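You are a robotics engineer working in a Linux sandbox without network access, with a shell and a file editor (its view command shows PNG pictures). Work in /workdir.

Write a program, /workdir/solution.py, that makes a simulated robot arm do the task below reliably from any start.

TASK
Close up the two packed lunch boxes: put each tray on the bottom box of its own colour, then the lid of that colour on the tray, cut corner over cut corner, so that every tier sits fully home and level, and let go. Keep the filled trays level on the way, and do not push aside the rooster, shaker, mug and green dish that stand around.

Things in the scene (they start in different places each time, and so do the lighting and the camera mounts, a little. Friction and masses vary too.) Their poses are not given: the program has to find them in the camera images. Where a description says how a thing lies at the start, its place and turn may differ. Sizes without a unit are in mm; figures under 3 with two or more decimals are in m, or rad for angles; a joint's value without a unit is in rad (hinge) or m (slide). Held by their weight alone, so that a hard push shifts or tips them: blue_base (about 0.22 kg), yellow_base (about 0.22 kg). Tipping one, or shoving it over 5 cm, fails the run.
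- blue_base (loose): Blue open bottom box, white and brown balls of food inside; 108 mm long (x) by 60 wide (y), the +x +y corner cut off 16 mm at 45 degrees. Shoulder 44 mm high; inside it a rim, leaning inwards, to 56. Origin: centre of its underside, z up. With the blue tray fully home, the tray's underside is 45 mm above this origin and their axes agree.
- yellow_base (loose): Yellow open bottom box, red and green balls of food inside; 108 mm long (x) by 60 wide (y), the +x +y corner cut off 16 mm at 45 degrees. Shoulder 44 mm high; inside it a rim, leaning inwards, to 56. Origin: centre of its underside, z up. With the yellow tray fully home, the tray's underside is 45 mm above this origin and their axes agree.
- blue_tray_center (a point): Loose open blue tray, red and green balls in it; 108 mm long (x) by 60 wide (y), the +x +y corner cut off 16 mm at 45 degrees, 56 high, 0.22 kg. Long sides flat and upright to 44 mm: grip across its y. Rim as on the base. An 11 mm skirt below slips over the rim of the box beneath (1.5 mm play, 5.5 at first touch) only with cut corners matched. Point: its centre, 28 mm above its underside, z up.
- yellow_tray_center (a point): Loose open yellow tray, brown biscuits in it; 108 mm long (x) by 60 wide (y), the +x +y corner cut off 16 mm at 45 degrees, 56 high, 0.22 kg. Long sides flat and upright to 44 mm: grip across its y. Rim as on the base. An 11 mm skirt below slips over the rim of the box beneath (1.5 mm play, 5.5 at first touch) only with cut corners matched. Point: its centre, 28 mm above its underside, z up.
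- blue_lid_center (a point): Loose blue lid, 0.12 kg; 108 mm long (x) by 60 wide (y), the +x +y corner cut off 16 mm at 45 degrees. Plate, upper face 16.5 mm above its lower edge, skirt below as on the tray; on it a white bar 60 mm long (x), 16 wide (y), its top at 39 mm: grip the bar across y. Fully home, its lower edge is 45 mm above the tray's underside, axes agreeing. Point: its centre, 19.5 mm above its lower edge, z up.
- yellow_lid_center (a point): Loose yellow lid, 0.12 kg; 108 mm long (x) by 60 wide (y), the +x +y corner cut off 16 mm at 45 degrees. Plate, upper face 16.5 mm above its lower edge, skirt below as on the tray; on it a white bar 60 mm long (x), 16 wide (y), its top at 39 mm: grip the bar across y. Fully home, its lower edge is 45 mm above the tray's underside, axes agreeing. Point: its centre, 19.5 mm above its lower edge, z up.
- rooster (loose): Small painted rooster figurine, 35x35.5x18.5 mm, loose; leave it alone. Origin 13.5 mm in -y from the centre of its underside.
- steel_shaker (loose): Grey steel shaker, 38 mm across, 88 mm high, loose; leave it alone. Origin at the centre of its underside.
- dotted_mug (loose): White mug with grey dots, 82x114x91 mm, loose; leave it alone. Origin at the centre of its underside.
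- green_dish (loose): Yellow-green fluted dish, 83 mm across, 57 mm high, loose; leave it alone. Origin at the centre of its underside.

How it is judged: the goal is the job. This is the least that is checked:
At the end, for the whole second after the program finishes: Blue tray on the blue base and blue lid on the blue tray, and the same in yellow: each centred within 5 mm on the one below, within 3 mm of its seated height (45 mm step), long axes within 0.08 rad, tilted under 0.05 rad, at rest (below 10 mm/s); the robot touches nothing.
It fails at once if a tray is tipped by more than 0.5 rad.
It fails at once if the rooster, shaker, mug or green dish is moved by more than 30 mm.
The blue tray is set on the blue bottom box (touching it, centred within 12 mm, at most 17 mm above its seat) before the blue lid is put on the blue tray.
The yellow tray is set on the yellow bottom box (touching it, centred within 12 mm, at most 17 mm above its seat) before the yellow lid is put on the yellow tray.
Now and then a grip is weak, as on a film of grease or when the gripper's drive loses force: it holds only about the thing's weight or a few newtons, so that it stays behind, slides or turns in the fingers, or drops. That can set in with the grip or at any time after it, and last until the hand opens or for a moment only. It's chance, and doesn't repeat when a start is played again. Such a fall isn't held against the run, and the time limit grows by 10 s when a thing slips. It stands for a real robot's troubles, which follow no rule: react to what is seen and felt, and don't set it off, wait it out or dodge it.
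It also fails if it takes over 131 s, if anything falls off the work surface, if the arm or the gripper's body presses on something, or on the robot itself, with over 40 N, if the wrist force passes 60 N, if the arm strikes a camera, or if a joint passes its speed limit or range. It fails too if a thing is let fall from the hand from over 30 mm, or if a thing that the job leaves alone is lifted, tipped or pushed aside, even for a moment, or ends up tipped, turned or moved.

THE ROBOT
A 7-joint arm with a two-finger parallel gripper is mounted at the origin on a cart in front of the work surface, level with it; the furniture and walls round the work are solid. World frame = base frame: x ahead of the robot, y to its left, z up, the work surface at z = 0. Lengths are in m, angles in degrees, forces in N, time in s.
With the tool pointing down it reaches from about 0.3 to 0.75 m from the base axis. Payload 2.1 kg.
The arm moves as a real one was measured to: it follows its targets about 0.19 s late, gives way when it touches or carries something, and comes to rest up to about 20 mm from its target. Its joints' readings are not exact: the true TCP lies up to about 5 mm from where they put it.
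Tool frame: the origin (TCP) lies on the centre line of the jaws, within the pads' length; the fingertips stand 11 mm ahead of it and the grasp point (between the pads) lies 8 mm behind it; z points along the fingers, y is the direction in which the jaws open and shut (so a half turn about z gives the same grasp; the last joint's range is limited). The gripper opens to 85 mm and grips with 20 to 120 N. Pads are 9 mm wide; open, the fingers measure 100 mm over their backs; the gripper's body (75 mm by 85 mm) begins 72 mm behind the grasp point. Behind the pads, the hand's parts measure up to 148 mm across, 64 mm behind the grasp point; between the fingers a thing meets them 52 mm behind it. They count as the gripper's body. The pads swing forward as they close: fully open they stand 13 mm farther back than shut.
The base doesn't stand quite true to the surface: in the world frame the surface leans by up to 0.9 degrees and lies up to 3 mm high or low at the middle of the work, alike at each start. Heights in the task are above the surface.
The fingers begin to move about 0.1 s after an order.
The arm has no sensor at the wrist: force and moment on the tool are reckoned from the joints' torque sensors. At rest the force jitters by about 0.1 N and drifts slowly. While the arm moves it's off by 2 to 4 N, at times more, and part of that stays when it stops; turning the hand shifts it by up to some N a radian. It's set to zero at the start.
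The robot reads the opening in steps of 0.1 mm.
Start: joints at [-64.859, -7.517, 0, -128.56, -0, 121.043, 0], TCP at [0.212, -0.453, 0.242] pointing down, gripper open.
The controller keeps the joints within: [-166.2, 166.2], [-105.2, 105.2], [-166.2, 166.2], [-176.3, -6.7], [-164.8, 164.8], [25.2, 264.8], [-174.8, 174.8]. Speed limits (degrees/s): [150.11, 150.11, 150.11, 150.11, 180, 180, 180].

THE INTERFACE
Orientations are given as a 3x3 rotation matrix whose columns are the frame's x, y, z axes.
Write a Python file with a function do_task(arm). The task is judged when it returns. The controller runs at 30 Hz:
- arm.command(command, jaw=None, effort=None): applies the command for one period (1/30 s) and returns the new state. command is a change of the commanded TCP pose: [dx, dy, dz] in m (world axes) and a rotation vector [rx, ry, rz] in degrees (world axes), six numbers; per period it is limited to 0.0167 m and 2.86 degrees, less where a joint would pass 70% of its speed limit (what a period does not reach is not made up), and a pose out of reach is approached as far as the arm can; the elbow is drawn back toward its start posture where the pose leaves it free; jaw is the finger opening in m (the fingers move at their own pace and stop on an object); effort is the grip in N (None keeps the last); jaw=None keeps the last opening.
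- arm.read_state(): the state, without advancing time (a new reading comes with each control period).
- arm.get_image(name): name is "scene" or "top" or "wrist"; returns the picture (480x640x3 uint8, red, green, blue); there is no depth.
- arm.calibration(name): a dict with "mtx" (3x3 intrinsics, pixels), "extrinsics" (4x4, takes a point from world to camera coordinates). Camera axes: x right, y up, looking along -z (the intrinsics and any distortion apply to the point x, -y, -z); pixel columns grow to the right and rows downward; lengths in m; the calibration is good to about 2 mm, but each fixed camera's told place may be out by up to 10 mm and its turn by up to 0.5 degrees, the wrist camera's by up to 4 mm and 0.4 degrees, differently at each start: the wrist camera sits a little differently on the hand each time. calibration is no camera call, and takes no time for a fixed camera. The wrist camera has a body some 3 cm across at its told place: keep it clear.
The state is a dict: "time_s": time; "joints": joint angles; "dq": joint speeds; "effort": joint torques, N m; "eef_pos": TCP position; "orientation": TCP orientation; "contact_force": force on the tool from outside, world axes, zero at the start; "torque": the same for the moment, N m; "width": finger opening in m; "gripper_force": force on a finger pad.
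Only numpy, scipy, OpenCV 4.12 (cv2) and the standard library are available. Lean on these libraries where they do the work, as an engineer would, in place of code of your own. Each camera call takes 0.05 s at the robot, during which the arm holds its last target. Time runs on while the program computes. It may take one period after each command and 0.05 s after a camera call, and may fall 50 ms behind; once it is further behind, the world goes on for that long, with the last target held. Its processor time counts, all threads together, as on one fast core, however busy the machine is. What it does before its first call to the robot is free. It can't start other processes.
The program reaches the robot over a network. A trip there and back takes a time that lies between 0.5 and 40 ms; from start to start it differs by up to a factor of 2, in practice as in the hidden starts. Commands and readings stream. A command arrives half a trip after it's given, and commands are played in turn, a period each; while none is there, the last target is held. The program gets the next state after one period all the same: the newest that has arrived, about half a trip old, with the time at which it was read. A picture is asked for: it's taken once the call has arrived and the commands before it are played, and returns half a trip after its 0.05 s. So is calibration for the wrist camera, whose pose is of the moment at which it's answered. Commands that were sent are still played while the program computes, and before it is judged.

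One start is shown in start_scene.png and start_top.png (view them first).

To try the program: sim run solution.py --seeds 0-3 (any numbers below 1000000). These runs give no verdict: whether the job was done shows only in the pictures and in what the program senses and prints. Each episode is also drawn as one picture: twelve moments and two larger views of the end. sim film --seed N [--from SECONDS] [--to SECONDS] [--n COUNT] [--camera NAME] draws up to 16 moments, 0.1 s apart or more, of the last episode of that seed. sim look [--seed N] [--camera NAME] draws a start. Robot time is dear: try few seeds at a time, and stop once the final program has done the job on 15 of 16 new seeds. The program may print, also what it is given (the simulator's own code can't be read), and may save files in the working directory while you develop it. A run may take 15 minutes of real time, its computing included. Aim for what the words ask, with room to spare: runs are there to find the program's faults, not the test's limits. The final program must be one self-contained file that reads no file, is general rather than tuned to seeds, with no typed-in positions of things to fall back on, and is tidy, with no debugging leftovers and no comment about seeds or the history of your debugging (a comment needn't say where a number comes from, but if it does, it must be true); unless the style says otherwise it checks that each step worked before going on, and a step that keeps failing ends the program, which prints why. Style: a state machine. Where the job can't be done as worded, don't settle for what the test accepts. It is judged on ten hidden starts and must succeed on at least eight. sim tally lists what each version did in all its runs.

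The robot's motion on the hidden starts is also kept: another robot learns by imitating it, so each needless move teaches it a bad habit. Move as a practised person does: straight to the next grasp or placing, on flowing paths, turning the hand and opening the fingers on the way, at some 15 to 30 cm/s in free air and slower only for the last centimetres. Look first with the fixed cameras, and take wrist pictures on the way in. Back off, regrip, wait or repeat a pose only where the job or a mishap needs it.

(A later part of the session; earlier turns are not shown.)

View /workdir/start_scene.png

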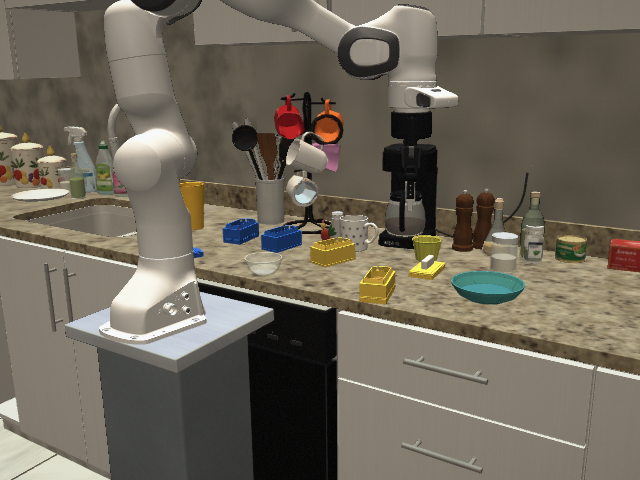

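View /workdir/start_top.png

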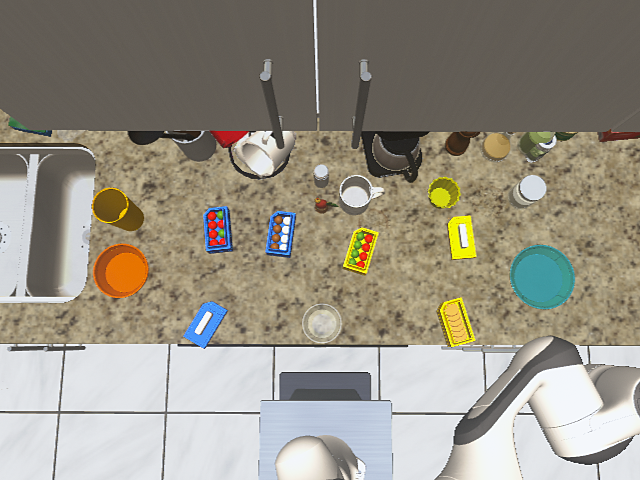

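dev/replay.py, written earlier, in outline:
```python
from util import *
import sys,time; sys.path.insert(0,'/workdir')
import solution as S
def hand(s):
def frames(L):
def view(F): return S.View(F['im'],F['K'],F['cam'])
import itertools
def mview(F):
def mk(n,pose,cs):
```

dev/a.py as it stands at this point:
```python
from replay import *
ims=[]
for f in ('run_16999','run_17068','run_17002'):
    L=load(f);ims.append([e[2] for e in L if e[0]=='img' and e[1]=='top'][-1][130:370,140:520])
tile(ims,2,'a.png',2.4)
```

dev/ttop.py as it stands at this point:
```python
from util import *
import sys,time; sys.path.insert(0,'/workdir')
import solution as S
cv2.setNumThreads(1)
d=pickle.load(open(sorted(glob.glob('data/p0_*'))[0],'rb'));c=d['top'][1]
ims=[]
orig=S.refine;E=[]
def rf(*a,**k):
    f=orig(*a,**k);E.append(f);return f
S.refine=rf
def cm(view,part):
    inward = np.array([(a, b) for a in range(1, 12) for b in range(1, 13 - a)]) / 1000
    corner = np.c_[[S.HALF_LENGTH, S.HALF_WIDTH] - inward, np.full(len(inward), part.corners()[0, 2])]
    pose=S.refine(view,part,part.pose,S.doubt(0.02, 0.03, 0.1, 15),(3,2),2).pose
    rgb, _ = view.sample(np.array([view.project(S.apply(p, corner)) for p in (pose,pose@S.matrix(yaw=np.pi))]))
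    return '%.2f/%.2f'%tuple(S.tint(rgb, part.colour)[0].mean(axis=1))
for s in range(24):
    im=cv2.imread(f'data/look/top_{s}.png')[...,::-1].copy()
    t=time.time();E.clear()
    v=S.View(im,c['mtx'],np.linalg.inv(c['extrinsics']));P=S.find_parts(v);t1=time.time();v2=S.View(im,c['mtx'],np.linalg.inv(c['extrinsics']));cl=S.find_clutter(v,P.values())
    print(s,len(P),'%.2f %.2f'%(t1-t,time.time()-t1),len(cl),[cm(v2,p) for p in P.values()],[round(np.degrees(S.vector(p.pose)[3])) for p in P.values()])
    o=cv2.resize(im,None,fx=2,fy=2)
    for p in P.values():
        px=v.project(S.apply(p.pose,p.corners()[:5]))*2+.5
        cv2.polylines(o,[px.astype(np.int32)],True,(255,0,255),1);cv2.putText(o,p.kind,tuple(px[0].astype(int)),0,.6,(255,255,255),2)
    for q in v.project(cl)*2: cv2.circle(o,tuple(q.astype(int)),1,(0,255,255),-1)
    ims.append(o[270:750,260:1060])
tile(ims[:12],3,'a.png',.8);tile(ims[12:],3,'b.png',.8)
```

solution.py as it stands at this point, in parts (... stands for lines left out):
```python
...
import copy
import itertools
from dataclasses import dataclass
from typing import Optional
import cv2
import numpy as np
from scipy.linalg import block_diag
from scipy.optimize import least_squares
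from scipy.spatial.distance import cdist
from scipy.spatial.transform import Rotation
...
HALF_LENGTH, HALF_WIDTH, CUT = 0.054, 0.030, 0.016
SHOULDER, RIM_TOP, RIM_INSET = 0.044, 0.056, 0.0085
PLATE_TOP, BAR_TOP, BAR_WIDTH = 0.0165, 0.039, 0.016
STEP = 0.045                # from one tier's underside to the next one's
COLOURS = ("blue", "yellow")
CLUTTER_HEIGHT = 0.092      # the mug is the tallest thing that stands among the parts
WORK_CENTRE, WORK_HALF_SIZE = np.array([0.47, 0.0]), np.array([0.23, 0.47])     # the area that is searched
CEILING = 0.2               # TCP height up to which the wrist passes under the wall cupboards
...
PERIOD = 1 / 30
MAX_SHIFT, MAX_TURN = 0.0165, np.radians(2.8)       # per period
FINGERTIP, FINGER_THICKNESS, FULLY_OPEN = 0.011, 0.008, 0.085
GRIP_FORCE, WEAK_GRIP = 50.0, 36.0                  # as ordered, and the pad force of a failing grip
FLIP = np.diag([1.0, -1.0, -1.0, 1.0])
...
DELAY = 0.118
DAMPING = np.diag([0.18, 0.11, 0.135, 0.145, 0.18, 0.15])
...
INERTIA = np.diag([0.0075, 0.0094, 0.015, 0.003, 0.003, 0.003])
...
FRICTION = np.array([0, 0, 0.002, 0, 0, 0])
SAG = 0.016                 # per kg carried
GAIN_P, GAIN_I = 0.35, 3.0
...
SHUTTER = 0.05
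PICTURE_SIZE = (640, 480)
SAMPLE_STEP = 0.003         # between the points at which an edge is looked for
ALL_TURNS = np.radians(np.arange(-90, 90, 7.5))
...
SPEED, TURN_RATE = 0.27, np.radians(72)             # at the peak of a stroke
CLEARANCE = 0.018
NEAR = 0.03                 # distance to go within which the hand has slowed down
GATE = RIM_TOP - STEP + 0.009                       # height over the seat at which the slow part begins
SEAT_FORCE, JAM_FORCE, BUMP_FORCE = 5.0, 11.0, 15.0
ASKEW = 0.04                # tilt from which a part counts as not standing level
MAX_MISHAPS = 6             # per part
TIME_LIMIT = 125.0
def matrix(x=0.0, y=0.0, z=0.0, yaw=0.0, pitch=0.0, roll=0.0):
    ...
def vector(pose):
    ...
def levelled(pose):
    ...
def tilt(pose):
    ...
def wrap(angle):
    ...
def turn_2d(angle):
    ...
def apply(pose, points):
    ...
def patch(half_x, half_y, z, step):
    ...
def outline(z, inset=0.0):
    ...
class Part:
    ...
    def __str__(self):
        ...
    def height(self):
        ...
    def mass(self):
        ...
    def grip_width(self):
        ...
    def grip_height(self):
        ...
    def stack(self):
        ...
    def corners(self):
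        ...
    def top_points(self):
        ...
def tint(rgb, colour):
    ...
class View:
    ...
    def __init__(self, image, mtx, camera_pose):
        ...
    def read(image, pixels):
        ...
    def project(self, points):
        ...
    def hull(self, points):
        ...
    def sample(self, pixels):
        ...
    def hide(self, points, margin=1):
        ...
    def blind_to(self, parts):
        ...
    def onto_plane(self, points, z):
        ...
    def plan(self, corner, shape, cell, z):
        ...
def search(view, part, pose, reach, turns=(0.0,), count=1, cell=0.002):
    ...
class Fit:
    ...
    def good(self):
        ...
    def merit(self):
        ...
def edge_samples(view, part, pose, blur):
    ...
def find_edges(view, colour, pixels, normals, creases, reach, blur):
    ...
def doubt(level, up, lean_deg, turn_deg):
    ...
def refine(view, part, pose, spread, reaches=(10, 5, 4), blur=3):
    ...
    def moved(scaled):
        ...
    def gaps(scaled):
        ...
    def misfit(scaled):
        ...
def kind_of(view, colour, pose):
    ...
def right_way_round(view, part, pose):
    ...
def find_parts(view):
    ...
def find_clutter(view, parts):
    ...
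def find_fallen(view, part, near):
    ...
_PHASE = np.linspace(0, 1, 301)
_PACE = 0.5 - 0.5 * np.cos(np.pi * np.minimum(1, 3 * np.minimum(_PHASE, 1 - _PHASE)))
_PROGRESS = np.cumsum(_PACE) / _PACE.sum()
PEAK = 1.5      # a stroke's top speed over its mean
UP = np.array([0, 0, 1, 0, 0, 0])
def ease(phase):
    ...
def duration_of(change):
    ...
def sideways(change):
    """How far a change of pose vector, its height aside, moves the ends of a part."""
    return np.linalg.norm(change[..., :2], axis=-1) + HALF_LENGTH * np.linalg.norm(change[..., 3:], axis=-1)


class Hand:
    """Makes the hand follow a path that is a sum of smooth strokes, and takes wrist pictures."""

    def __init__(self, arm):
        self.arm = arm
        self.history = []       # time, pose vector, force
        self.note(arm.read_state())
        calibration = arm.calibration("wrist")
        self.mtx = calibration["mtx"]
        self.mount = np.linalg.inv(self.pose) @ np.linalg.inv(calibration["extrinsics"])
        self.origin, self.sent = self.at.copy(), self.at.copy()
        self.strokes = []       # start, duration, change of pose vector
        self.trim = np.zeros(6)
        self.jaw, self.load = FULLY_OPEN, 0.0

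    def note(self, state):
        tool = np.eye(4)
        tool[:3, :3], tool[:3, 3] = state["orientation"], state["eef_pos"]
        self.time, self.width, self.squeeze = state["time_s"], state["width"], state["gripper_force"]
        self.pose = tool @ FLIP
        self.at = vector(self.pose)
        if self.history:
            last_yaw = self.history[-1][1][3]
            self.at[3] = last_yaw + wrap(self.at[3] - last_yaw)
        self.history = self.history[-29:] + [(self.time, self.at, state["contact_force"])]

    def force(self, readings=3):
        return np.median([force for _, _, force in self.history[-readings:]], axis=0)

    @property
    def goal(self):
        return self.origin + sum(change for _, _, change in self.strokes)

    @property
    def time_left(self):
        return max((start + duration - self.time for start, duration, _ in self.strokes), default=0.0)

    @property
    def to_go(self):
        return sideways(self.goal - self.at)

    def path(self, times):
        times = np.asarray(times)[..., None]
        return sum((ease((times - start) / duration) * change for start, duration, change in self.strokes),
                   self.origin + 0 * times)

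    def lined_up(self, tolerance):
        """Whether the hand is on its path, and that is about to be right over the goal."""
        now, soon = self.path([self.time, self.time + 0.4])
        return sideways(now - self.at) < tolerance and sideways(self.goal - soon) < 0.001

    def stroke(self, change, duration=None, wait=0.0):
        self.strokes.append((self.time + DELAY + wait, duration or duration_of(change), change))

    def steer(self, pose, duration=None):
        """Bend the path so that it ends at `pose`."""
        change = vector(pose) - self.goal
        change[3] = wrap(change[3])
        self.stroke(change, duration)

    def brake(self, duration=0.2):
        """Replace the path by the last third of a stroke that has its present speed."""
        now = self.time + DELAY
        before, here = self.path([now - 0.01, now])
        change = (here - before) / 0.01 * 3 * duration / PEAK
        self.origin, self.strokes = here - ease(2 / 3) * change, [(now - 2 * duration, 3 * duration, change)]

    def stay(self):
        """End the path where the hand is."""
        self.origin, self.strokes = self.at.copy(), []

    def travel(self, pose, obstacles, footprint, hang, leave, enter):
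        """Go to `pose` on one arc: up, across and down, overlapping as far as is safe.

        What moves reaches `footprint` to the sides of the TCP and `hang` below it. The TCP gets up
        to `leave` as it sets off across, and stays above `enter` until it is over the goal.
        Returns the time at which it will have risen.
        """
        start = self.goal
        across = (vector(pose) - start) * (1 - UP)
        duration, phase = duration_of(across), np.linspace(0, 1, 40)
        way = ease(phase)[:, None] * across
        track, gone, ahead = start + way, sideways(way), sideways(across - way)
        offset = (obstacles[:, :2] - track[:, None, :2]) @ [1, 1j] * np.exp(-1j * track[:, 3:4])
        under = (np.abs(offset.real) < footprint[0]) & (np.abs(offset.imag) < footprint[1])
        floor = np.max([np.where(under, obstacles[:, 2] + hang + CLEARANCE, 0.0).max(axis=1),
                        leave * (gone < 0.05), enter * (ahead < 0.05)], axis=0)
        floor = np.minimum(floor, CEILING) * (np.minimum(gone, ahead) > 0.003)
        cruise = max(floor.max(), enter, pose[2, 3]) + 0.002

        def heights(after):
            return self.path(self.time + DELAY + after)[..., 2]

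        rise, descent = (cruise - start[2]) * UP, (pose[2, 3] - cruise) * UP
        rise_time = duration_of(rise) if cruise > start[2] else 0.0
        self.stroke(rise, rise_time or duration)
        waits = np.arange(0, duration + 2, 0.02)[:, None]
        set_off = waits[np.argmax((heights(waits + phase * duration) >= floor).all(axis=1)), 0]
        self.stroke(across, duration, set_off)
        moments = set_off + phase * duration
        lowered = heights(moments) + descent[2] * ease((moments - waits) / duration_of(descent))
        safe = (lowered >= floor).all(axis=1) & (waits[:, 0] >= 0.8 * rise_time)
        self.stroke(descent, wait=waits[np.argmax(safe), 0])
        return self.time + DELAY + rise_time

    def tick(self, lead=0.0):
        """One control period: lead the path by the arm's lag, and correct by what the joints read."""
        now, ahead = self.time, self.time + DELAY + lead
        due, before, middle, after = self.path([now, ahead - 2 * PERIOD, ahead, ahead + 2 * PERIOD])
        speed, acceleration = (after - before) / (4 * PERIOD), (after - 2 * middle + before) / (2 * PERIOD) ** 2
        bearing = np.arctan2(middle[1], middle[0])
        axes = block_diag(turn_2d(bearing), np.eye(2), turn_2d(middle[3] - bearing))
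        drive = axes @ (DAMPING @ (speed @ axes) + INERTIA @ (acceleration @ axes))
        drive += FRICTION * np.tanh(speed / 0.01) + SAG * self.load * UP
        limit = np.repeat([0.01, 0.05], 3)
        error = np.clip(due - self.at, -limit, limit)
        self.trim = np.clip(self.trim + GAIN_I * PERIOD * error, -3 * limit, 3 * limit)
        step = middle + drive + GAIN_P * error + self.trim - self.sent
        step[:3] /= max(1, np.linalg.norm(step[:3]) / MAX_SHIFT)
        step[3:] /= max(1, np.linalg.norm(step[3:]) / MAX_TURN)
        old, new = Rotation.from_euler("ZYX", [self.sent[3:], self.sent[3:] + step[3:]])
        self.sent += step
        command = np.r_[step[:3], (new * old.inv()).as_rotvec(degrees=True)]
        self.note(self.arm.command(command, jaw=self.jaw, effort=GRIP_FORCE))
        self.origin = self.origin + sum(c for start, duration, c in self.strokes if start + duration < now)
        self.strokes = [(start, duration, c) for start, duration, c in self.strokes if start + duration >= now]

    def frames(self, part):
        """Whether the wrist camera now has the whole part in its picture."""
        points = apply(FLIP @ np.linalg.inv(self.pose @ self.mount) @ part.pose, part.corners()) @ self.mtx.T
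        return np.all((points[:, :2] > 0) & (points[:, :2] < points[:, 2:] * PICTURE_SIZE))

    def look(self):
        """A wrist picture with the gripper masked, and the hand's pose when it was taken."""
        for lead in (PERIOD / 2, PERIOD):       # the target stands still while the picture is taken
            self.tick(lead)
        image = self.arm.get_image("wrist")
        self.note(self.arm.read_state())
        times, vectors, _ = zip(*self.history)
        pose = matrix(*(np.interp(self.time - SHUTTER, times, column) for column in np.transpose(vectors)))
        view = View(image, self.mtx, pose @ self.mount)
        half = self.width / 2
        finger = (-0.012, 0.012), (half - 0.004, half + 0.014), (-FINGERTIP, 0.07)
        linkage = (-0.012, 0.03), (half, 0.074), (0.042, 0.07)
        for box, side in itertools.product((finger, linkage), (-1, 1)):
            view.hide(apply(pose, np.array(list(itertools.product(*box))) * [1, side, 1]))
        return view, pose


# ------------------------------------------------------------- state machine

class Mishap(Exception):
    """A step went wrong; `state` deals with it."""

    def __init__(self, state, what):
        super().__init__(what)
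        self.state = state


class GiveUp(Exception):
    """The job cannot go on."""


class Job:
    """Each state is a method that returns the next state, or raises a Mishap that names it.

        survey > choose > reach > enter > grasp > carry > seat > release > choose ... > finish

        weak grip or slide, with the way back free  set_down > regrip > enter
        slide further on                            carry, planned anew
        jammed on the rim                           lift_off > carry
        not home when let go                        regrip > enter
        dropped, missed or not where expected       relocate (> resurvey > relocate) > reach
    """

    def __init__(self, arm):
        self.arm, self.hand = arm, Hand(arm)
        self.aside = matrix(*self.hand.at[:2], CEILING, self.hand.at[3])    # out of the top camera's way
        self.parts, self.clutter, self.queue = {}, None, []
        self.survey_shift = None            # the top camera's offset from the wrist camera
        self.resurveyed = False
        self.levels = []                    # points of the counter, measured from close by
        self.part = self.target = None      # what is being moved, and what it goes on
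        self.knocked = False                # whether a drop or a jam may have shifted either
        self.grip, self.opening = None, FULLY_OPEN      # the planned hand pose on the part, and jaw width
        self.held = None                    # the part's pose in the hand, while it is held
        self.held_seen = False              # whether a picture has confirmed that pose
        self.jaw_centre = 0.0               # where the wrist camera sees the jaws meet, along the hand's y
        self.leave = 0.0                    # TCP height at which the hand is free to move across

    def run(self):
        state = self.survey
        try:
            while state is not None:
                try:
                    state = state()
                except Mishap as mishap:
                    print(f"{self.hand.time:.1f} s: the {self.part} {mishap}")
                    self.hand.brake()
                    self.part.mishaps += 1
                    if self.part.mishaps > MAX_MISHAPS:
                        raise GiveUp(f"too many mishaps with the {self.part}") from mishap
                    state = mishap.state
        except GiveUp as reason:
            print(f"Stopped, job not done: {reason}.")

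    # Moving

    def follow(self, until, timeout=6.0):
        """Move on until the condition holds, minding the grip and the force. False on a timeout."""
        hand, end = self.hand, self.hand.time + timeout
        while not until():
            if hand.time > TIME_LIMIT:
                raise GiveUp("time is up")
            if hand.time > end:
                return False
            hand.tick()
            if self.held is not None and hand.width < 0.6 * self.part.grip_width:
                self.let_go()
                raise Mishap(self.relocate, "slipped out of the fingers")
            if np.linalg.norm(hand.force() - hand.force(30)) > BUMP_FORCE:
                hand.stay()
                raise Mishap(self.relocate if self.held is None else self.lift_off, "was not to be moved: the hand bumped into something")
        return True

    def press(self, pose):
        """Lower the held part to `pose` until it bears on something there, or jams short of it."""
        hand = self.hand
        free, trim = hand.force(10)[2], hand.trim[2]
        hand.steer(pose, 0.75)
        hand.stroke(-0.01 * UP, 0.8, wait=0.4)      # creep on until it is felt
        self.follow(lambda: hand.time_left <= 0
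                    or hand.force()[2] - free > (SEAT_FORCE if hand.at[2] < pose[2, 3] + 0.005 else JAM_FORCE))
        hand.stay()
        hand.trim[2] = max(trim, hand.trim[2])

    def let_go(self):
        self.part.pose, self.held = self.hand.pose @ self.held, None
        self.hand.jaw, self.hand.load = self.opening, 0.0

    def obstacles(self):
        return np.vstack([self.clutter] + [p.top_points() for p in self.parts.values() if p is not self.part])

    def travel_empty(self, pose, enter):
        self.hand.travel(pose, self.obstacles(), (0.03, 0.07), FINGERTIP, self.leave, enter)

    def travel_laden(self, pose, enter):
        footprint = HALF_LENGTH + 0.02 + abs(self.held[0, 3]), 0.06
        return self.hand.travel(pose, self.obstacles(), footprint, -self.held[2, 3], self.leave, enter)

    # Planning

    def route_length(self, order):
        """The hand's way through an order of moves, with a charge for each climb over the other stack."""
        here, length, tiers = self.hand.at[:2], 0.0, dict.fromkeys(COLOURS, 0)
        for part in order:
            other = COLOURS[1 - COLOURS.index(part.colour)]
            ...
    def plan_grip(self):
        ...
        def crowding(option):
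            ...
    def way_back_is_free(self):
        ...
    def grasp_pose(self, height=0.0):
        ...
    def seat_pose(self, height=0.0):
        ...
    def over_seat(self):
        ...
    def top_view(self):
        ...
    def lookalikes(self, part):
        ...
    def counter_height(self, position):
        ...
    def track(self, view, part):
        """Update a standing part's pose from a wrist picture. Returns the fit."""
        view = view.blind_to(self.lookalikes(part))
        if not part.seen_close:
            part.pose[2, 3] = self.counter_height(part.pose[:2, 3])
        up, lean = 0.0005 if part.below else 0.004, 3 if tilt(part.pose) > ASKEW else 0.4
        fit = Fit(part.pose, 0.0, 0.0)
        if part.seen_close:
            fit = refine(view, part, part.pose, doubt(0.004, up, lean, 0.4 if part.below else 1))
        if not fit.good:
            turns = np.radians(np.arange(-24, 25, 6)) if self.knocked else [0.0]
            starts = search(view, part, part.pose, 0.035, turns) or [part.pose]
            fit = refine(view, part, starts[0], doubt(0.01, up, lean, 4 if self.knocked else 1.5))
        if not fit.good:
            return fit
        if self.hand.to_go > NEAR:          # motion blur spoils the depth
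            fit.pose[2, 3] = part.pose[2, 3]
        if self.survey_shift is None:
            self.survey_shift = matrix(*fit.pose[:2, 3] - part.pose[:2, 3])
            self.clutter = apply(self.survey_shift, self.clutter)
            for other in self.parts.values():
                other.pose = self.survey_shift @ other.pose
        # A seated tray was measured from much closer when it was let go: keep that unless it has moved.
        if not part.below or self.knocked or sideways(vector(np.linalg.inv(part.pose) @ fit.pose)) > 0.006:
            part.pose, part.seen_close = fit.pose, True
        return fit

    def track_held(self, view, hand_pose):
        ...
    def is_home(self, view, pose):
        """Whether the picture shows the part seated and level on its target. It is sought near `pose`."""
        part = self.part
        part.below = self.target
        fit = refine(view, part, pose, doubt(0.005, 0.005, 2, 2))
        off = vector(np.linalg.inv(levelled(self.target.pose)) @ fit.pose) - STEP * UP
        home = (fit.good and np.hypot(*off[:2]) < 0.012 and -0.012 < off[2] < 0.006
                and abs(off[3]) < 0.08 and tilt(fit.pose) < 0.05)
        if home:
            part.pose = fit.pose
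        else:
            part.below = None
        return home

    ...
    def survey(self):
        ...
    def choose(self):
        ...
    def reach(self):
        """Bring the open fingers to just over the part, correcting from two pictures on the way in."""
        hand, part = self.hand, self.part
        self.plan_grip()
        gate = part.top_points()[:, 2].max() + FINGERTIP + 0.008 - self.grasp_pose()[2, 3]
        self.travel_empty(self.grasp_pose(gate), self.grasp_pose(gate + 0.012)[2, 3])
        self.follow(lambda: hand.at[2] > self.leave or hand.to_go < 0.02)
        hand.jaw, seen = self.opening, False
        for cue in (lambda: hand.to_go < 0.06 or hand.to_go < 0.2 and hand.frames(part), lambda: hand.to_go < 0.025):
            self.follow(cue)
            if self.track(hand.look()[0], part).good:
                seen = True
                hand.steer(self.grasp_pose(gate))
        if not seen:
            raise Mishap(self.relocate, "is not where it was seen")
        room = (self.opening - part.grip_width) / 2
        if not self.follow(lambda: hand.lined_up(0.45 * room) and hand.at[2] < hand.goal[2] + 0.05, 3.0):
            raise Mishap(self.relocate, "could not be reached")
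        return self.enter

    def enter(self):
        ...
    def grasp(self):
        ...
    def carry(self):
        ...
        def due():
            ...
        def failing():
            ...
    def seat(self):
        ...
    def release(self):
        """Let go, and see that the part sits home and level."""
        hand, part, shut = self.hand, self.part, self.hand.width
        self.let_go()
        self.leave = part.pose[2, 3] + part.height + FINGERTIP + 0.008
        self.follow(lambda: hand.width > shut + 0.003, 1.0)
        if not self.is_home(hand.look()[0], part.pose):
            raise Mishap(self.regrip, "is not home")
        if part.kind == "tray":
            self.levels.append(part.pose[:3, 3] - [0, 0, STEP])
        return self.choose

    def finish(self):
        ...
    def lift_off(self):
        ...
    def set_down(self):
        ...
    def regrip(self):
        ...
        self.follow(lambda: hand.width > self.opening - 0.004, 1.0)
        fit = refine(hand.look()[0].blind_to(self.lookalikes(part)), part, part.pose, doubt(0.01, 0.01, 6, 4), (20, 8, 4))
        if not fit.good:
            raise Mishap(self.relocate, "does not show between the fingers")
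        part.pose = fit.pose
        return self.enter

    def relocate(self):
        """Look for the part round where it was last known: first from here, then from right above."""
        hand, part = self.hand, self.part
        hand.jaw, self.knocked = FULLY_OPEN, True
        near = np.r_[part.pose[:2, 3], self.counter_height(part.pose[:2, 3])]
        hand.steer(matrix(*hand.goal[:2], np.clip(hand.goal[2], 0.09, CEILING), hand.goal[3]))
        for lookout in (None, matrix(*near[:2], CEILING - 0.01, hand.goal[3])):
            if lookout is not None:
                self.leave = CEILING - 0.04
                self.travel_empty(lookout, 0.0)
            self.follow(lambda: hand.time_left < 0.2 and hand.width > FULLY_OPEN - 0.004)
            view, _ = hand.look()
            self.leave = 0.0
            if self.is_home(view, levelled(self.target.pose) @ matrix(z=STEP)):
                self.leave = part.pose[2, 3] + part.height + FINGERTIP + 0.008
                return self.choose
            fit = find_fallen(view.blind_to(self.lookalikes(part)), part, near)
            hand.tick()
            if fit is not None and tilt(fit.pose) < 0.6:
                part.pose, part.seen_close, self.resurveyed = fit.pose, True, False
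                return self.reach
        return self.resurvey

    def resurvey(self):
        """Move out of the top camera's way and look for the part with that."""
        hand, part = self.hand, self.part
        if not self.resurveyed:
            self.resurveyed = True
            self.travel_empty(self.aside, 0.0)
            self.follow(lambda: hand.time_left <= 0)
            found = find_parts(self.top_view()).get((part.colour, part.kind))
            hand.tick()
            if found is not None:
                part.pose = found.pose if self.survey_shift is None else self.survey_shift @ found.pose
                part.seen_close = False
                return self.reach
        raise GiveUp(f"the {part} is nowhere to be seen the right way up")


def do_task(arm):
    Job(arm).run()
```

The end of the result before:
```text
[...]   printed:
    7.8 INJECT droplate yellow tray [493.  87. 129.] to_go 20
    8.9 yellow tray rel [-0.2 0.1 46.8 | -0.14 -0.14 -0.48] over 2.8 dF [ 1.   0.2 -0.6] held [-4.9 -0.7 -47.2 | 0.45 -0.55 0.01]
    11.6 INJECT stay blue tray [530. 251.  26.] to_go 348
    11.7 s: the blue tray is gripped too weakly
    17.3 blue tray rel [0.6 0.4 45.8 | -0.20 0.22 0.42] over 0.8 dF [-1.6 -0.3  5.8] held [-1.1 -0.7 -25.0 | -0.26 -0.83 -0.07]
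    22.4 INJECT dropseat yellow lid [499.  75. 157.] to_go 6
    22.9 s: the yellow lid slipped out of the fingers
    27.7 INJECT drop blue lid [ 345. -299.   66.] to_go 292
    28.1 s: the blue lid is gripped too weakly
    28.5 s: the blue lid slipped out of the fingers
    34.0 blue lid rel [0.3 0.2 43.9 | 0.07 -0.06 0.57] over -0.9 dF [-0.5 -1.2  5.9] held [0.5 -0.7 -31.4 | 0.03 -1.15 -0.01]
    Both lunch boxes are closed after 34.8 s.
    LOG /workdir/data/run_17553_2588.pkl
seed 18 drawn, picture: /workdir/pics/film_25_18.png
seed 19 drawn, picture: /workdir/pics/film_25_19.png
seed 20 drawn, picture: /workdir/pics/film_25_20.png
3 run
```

```bash
cd /workdir; python3 dev/show.py run_17595 29.5 47 | cut -c1-110 | grep -v "sup 0.[0-7]"; cat > dev/a.py <<'E'
from replay import *
ims=[]
for f,t0,t1 in (('run_17595',24,26),('run_17595',30,43),('run_17548',22,23.5),('run_17553',8.5,9),('run_17553',22.8,24)):
    for F in frames(load(f)):
        if t0<F['t']<t1:
            o=F['im'].copy();cv2.putText(o,'%s %.1f %s %s'%(f,F['t'],F['part'],F['state']),(5,20),0,.7,(255,255,255),2);ims.append(o)
tile(ims,4,'a.png',.75)
E
python3 dev/a.py
```

View /workdir/pics/a.png

View /workdir/pics/b.png

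```text
 img 29.67 [422. 223. 170.]
      yellow lid [413.4 226.5 129.4] [16.4 -0.6 -0.5] sup 1.00 len 0.19 err 0.00
      yellow tray [529.8 154.7  45.1] [ 0.8 -0.1 -1. ] sup 0.96 len 0.14 err 0.00
 img 30.30 [527. 161. 159.]
      yellow lid [527.3 159.  129.6] [ 1.2  0.7 -0.2] sup 1.00 len 0.16 err 0.00
      yellow tray [527.7 157.7  45.1] [ 0.7  0.4 -1. ] sup 0.98 len 0.18 err 0.00
30.30 seat yellow lid
30.70 relocate yellow lid
 img 31.53 [529. 158. 129.]
      yellow lid [534.9 155.2  -1. ] [ 0.5 -0.  -0. ] sup 0.85 len 0.03 err 0.00
      yellow lid [535.7 155.   -1. ] [ 0.3 -0.  -0. ] sup 0.89 len 0.05 err 0.00
      yellow lid [535.7  97.2  16.4] [  8.4 -18.   10.8] sup 0.87 len 0.14 err 0.00
      yellow lid [532.7 105.5  36.5] [  9.  -19.4   8. ] sup 0.86 len 0.13 err 0.00
      yellow lid [533.6 154.    2.9] [ 0.4 -2.6 -4.3] sup 0.86 len 0.04 err 0.00
      yellow lid [534.2 152.8   3.3] [ 0.2 -4.1 -9. ] sup 0.88 len 0.04 err 0.00
31.86 reach yellow lid
 img 31.98 [529. 158. 129.]
      yellow lid [532.6 105.4  36.5] [  8.9 -19.2   7.2] sup 0.88 len 0.13 err 0.00
32.35 relocate yellow lid
 img 32.85 [512. 149. 129.]
      yellow lid [535.6 152.1   0.9] [-11.4   0.   -0. ] sup 0.96 len 0.07 err 0.00
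      yellow lid [535.8 151.8   2. ] [-11.8  -0.   -0. ] sup 0.88 len 0.07 err 0.00
      yellow lid [516.1 150.1  42.9] [-8.8 17.   8.1] sup 0.85 len 0.08 err 0.00
 img 34.27 [533. 106. 190.]
      yellow lid [528.1 159.9  89.6] [-4.7 -1.1 -1.5] sup 0.94 len 0.45 err 0.00
      yellow lid [534.4 169.7  56.7] [-2.8  6.1 -2. ] sup 0.97 len 0.09 err 0.00
      yellow lid [534.4 167.4  62.8] [-4.6  0.2 -7.8] sup 1.00 len 0.09 err 0.00
      yellow lid [531.2 160.2  86.6] [-5.1 -1.  -2.4] sup 0.97 len 0.11 err 0.00
      yellow lid [531.6 160.4  86.7] [-4.8 -0.1 -0.3] sup 1.00 len 0.12 err 0.00
34.59 resurvey yellow lid
38.48 reach yellow lid
 img 41.32 [471.  47. 169.]
 img 42.05 [528. 164. 153.]
42.05 relocate yellow lid
 img 42.68 [535. 173. 123.]
      yellow lid [529.5 160.5  89.2] [-4.9  0.6 -0.6] sup 0.91 len 0.41 err 0.00
      yellow lid [530.1 160.4  88. ] [-4.8 -0.6 -0.8] sup 1.00 len 0.13 err 0.00
      yellow lid [529.7 160.4  88.9] [-4.8  0.1 -0.9] sup 1.00 len 0.12 err 0.00
      yellow lid [530.2 160.4  87.9] [-4.9 -0.7 -0.7] sup 1.00 len 0.12 err 0.00
      yellow lid [529.7 160.4  88.9] [-4.8  0.1 -0.9] sup 1.00 len 0.12 err 0.00
42.91 reach yellow lid
 img 43.04 [535. 173. 123.]
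      yellow lid [529.8 160.3  88.9] [-4.8  0.  -0.9] sup 1.00 len 0.12 err 0.00
 img 43.17 [537. 172. 126.]
      yellow lid [530.  160.3  89.4] [-4.9 -0.  -0.8] sup 1.00 len 0.10 err 0.00
43.41 enter yellow lid
44.14 grasp yellow lid
44.51 carry yellow lid
 img 45.17 [529. 162. 163.]
      yellow lid [531.1 159.  123.7] [-4.8 -1.1  0.1] sup 1.00 len 0.12 err 0.00
      yellow tray [528.1 161.7  45.1] [-0.   0.5 -1.2] sup 0.97 len 0.18 err 0.00
 img 45.31 [528. 162. 171.]
      yellow lid [529.9 159.3 135.8] [-2.8 -0.8  0.2] sup 1.00 len 0.10 err 0.00
      yellow tray [528.3 161.3  45.1] [-0.6  0.6 -1.4] sup 0.97 len 0.17 err 0.00
45.31 seat yellow lid
46.41 release yellow lid
 img 46.71 [527. 164. 122.]
      yellow lid [528.4 161.3  88.5] [-1.4 -0.1 -0.4] sup 0.98 len 0.37 err 0.00
46.71 choose yellow lid
46.71 finish yellow lid
```

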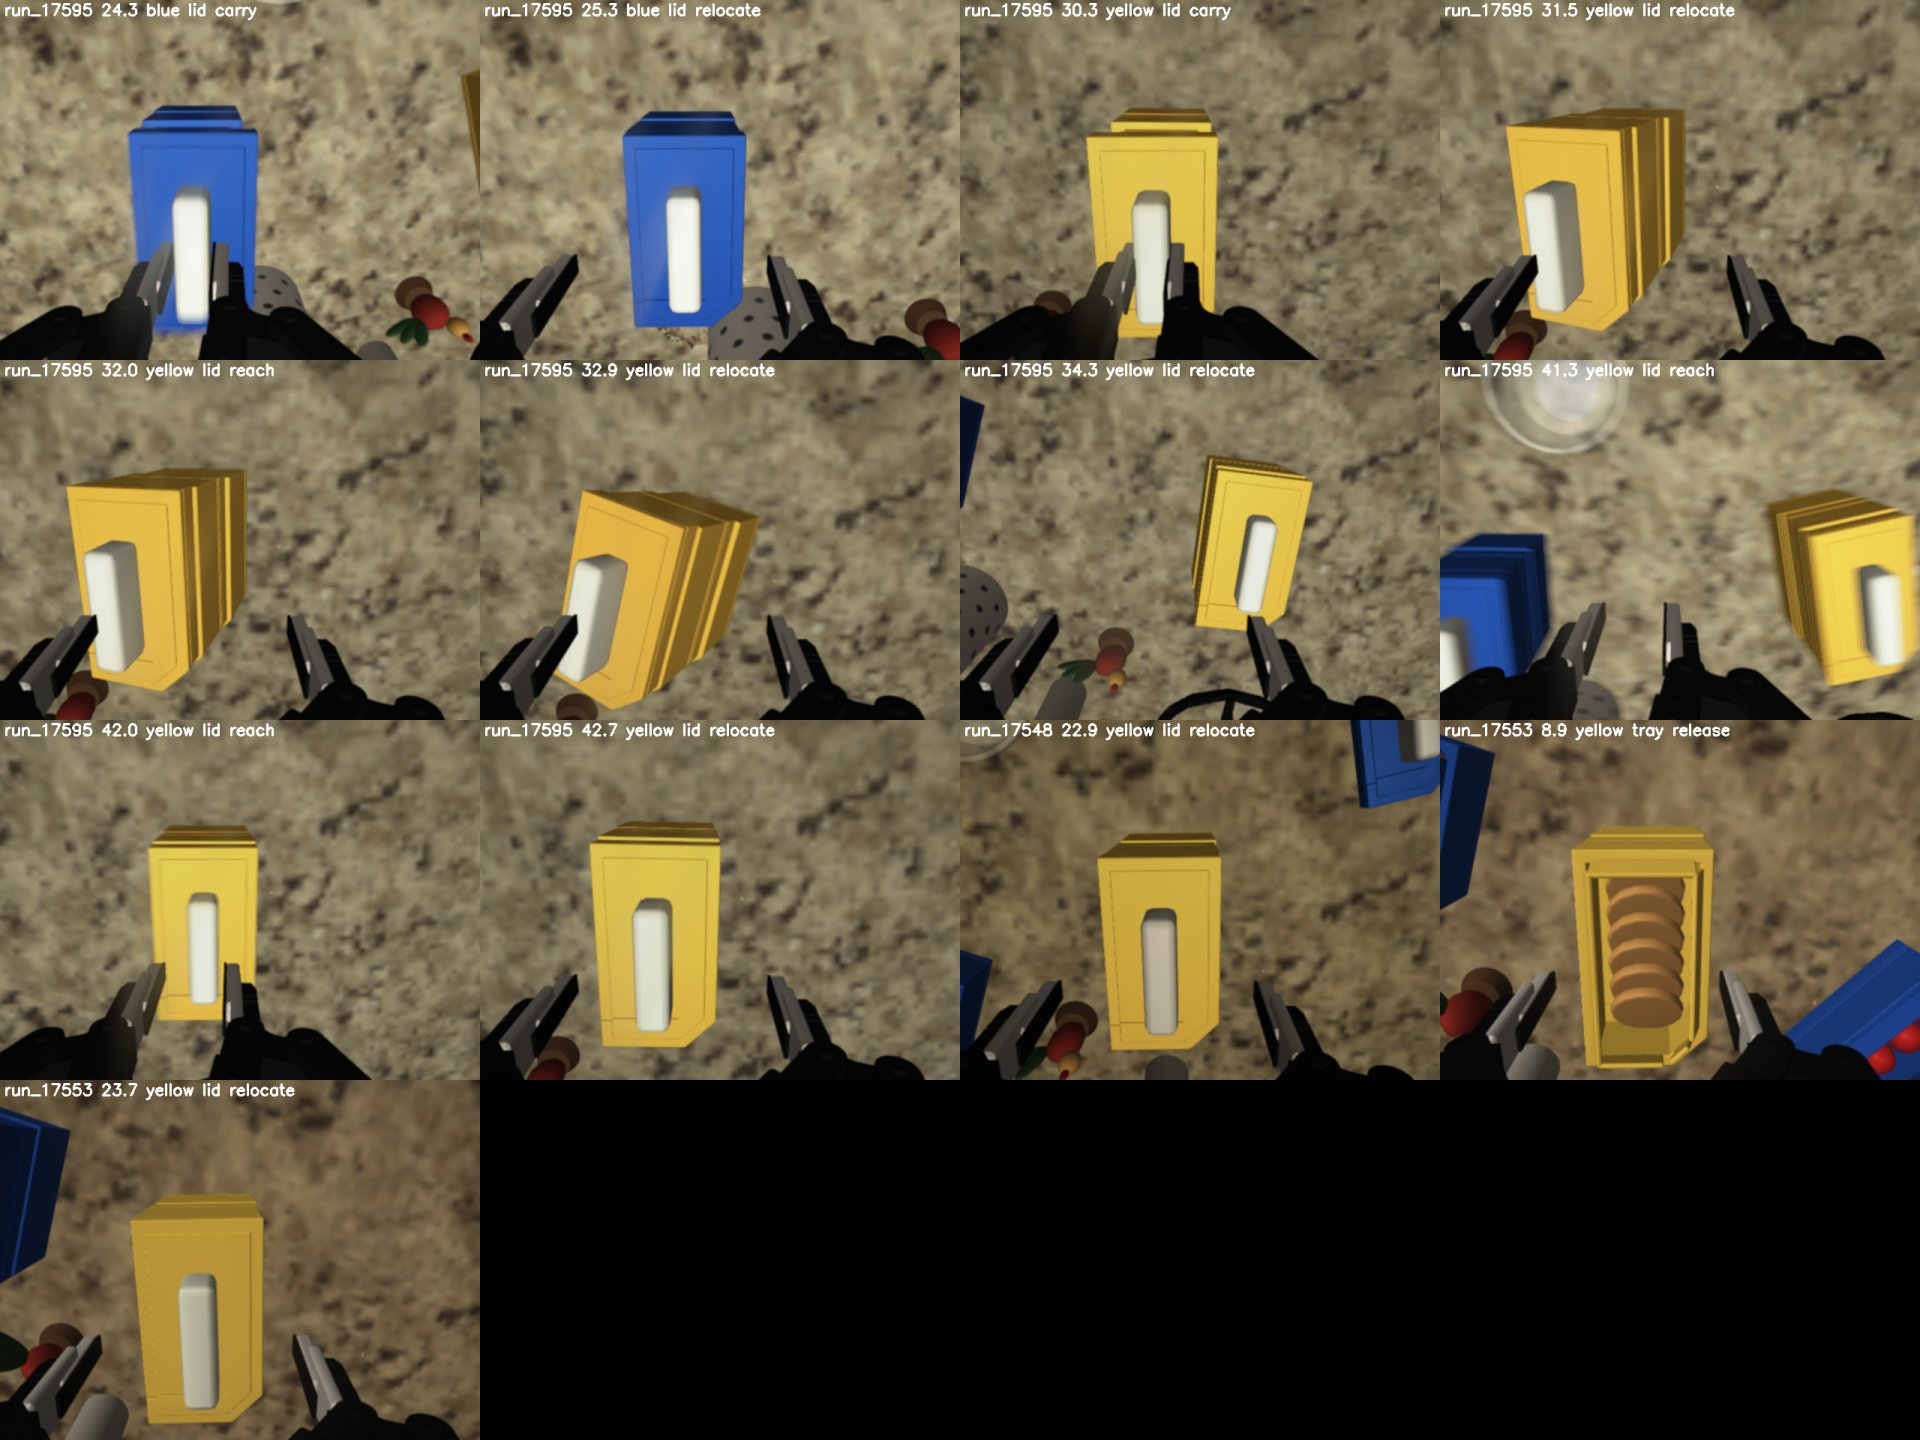

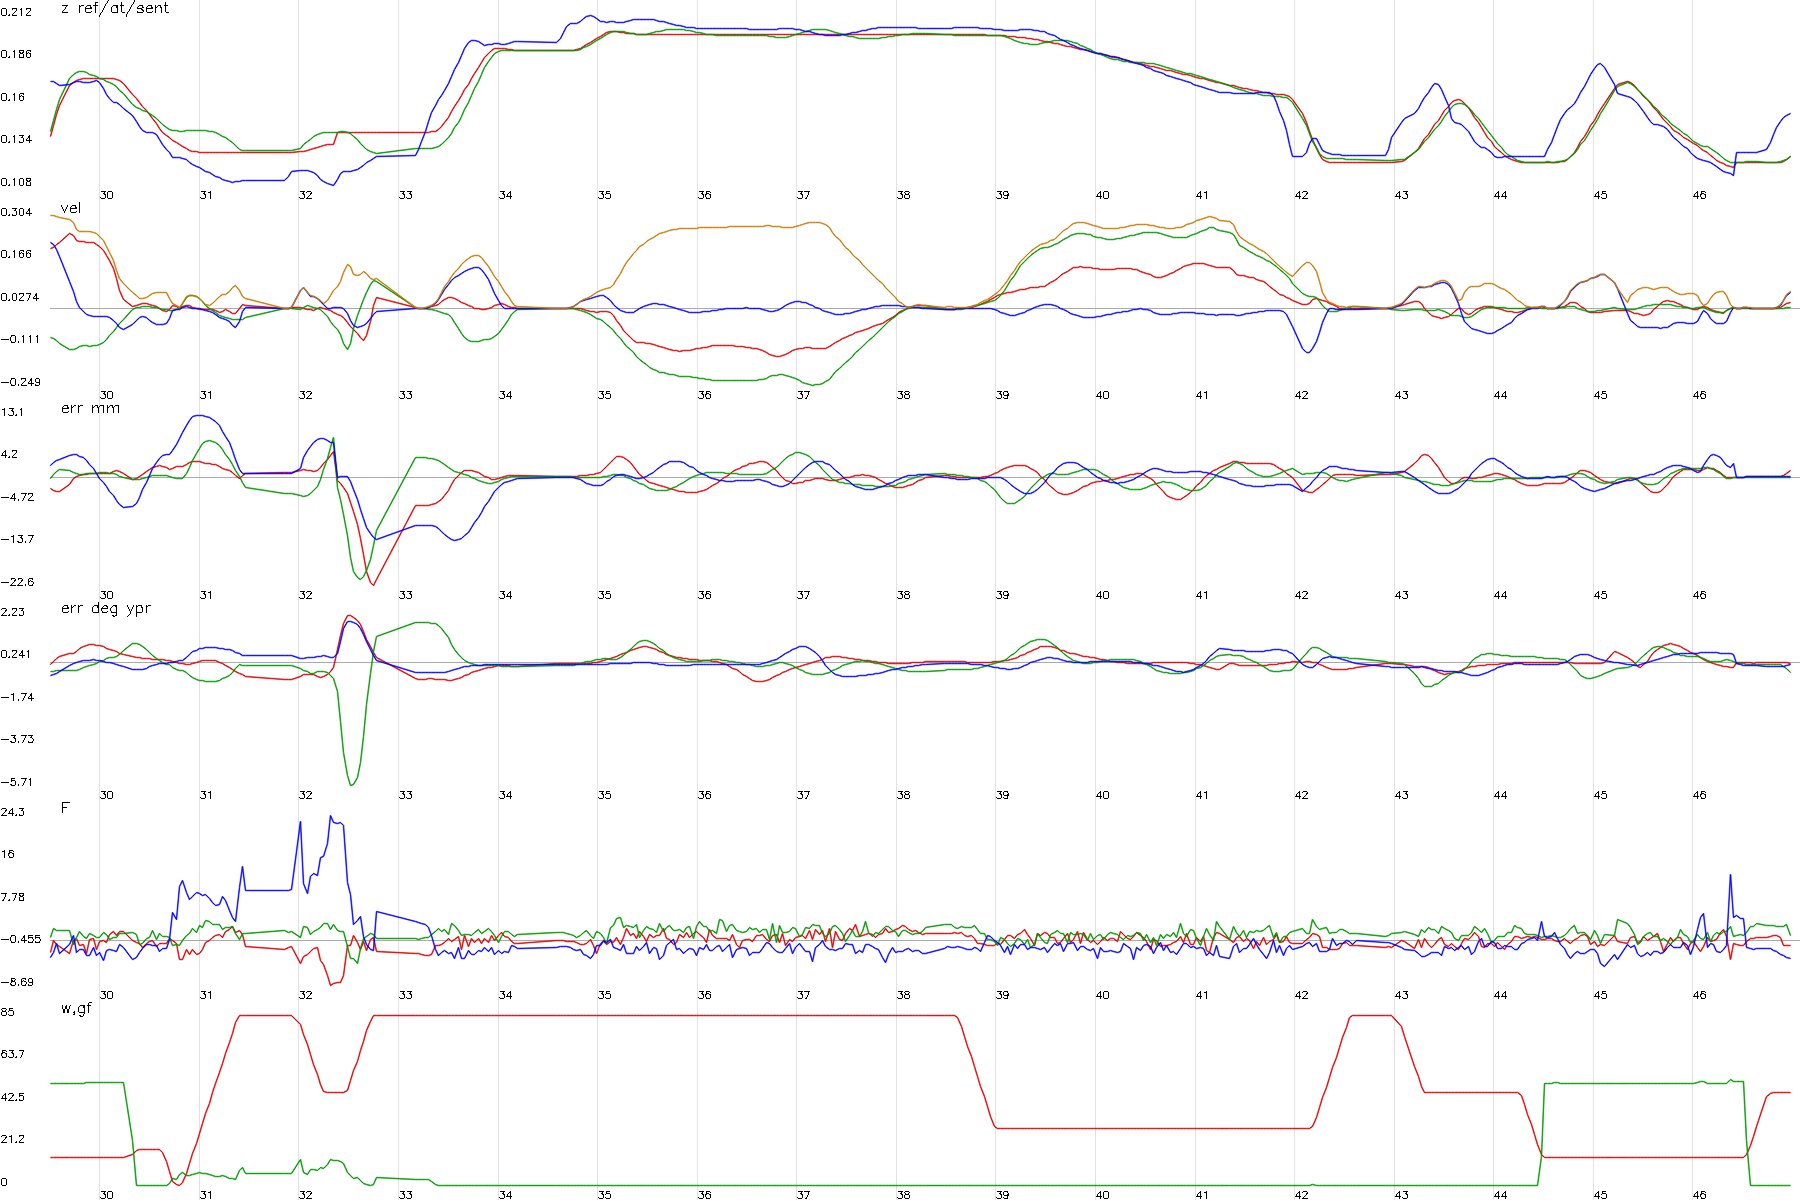

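```bash
cd /workdir; python3 - <<'E'
s=open('solution.py').read()
s=s.replace('''                self.let_go()
                raise Mishap(self.relocate, "slipped out of the fingers")
''','''                self.let_go(hand.width)
                raise Mishap(self.relocate, "slipped out of the fingers")
''')
s=s.replace('''    def let_go(self):
        self.part.pose, self.held = self.hand.pose @ self.held, None
        self.hand.jaw, self.hand.load = self.opening, 0.0
''','''    def let_go(self, opening):
        self.part.pose, self.held = self.hand.pose @ self.held, None
        self.hand.jaw, self.hand.load = opening, 0.0
''').replace("self.let_go()","self.let_go(self.opening)")
s=s.replace('''                hand.stay()
                raise Mishap(self.relocate if self.held is None else self.lift_off, "was not to be moved: the hand bumped into something")
''','''                hand.stay()
                hand.trim[:] = 0.0
                raise Mishap(self.relocate if self.held is None else self.lift_off, "or the hand bumped into something")
''')
s=s.replace('''        home = (fit.good and np.hypot(*off[:2]) < 0.012 and -0.012 < off[2] < 0.006
                and abs(off[3]) < 0.08 and tilt(fit.pose) < 0.05)
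''','''        # Only a skirt that is over the rim lies this low, even if the stack has been nudged meanwhile.
        home = fit.good and sideways(off) < 0.025 and -0.012 < off[2] < 0.006 and tilt(fit.pose) < 0.05
''')
a=s.index("    def relocate(self)");b=s.index("def do_task")
s=s[:a]+'''    def relocate(self):
        """Look for the part round where it was last known: first from here, then from right above."""
        hand, part = self.hand, self.part
        near = np.r_[part.pose[:2, 3], self.counter_height(part.pose[:2, 3])]
        self.knocked = True
        hand.steer(matrix(*hand.goal[:2], np.clip(hand.at[2] + 0.025, 0.09, CEILING), hand.goal[3]))
        self.follow(lambda: hand.time_left < 0.3)       # the fingers may rest on the part: clear it first
        hand.jaw = FULLY_OPEN
        for from_above in (False, True):
            if from_above:
                self.go_to_lookout(near[:2])
            self.follow(lambda: hand.time_left < 0.2 and hand.width > FULLY_OPEN - 0.004)
            view, _ = hand.look()
            if self.is_home(view, levelled(self.target.pose) @ matrix(z=STEP)):
                self.leave = self.clear_of_part()
                return self.choose
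            fit = find_fallen(view.blind_to(self.lookalikes(part)), part, near)
            hand.tick()
            if fit is not None and tilt(fit.pose) < 0.6 and (from_above or fit.merit() > 0.16):
                part.pose, part.seen_close, self.resurveyed, self.leave = fit.pose, True, False, 0.0
                return self.reach
        return self.resurvey

    def resurvey(self):
        """Move out of the top camera's way and look for the part with that."""
        hand, part = self.hand, self.part
        if not self.resurveyed:
            self.resurveyed = True
            self.travel_empty(self.aside, 0.0)
            self.follow(lambda: hand.time_left <= 0)
            found = find_parts(self.top_view()).get((part.colour, part.kind))
            hand.tick()
            if found is not None:
                part.pose = found.pose
                self.go_to_lookout(part.pose[:2, 3])
                return self.relocate
        raise GiveUp(f"the {part} is nowhere to be seen the right way up")


'''+s[b:]
s=s.replace('''    # Planning
''','''    def go_to_lookout(self, position):
        self.leave = CEILING - 0.04
        self.travel_empty(matrix(*position, CEILING - 0.015), self.leave)
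        self.follow(lambda: self.hand.time_left < 0.2)

    # Planning

    def clear_of_part(self):
        """The TCP height at which the fingertips pass over the part."""
        return self.part.top_points()[:, 2].max() + FINGERTIP + 0.008
''')
s=s.replace("        self.leave = part.pose[2, 3] + part.height + FINGERTIP + 0.008\n","        self.leave = self.clear_of_part()\n")
s=s.replace("gate = part.top_points()[:, 2].max() + FINGERTIP + 0.008 - self.grasp_pose()[2, 3]","gate = self.clear_of_part() - self.grasp_pose()[2, 3]")
s=s.replace("self.survey_shift = None            # the top camera's offset from the wrist camera","self.aligned = False                # whether the top camera's offset has been taken out")
s=s.replace('''        if self.survey_shift is None:
            self.survey_shift = matrix(*fit.pose[:2, 3] - part.pose[:2, 3])
            self.clutter = apply(self.survey_shift, self.clutter)
            for other in self.parts.values():
                other.pose = self.survey_shift @ other.pose
''','''        if not self.aligned:
            shift, self.aligned = matrix(*fit.pose[:2, 3] - part.pose[:2, 3]), True
            self.clutter = apply(shift, self.clutter)
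            for other in self.parts.values():
                other.pose = shift @ other.pose
''')
open('solution.py','w').write(s)
E
for s in $(seq 24 83); do f=$(sim look --seed $s --camera top | awk '{print $2}'); mv $f data/look/top_$s.png; done
cat > dev/ttop2.py <<'E'
from replay import *
d=pickle.load(open(sorted(glob.glob('data/p0_*'))[0],'rb'));c=d['top'][1]
ims=[];gaps=[];xs=[]
for s in range(84):
    im=cv2.imread(f'data/look/top_{s}.png')[...,::-1].copy()
    v=S.View(im,c['mtx'],np.linalg.inv(c['extrinsics']));P=S.find_parts(v)
    yaw=[round(np.degrees(S.vector(p.pose)[3])) for p in P.values()]
    cl=S.find_clutter(v,P.values())
    if len(P)!=6 or max(map(abs,yaw))>50: print('BAD',s,list(P),yaw);ims.append(im)
    xs+=[p.pose[:2,3] for p in P.values()]
    g=9;cg=9
    for p in P.values():
        if p.kind=='base': continue
        for q in P.values():
            if q.kind=='base' and (q.colour!=p.colour):
                l=S.apply(np.linalg.inv(p.pose),q.top_points());m=abs(l[:,0])<.04
                if m.any(): g=min(g,abs(l[m,1]).min())
        l=S.apply(np.linalg.inv(p.pose),cl);m=abs(l[:,0])<.02
        if m.any(): cg=min(cg,abs(l[m,1]).min())
    gaps.append((round(g,3),round(cg,3),s))
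print(sorted(gaps)[:8]);print(sorted(gaps,key=lambda g:g[1])[:8]);print(np.min(xs,0),np.max(xs,0))
if ims: tile(ims,2,'a.png')
E
python3 dev/ttop2.py
```

```text
BAD 71 [('blue', 'lid'), ('yellow', 'lid'), ('blue', 'base'), ('yellow', 'tray'), ('blue', 'tray')] [10, 25, 3, -17, -15]
BAD 78 [('blue', 'base'), ('yellow', 'base'), ('yellow', 'lid'), ('blue', 'lid'), ('blue', 'tray')] [13, -9, 8, 22, 10]
[(np.float64(0.076), np.float64(0.156), 59), (np.float64(0.079), np.float64(0.184), 40), (np.float64(0.081), np.float64(0.107), 58), (np.float64(0.092), np.float64(0.021), 61), (np.float64(0.093), np.float64(0.095), 74), (np.float64(0.094), np.float64(0.044), 56), (np.float64(0.099), np.float64(0.134), 7), (np.float64(0.1), np.float64(0.104), 47)]
[(np.float64(0.092), np.float64(0.021), 61), (np.float64(0.123), np.float64(0.027), 36), (np.float64(0.202), np.float64(0.034), 45), (np.float64(0.185), np.float64(0.044), 13), (np.float64(0.106), np.float64(0.044), 28), (np.float64(0.094), np.float64(0.044), 56), (np.float64(0.18), np.float64(0.047), 43), (np.float64(0.14), np.float64(0.049), 21)]
[ 0.2741 -0.4041] [0.5712 0.4071]
```

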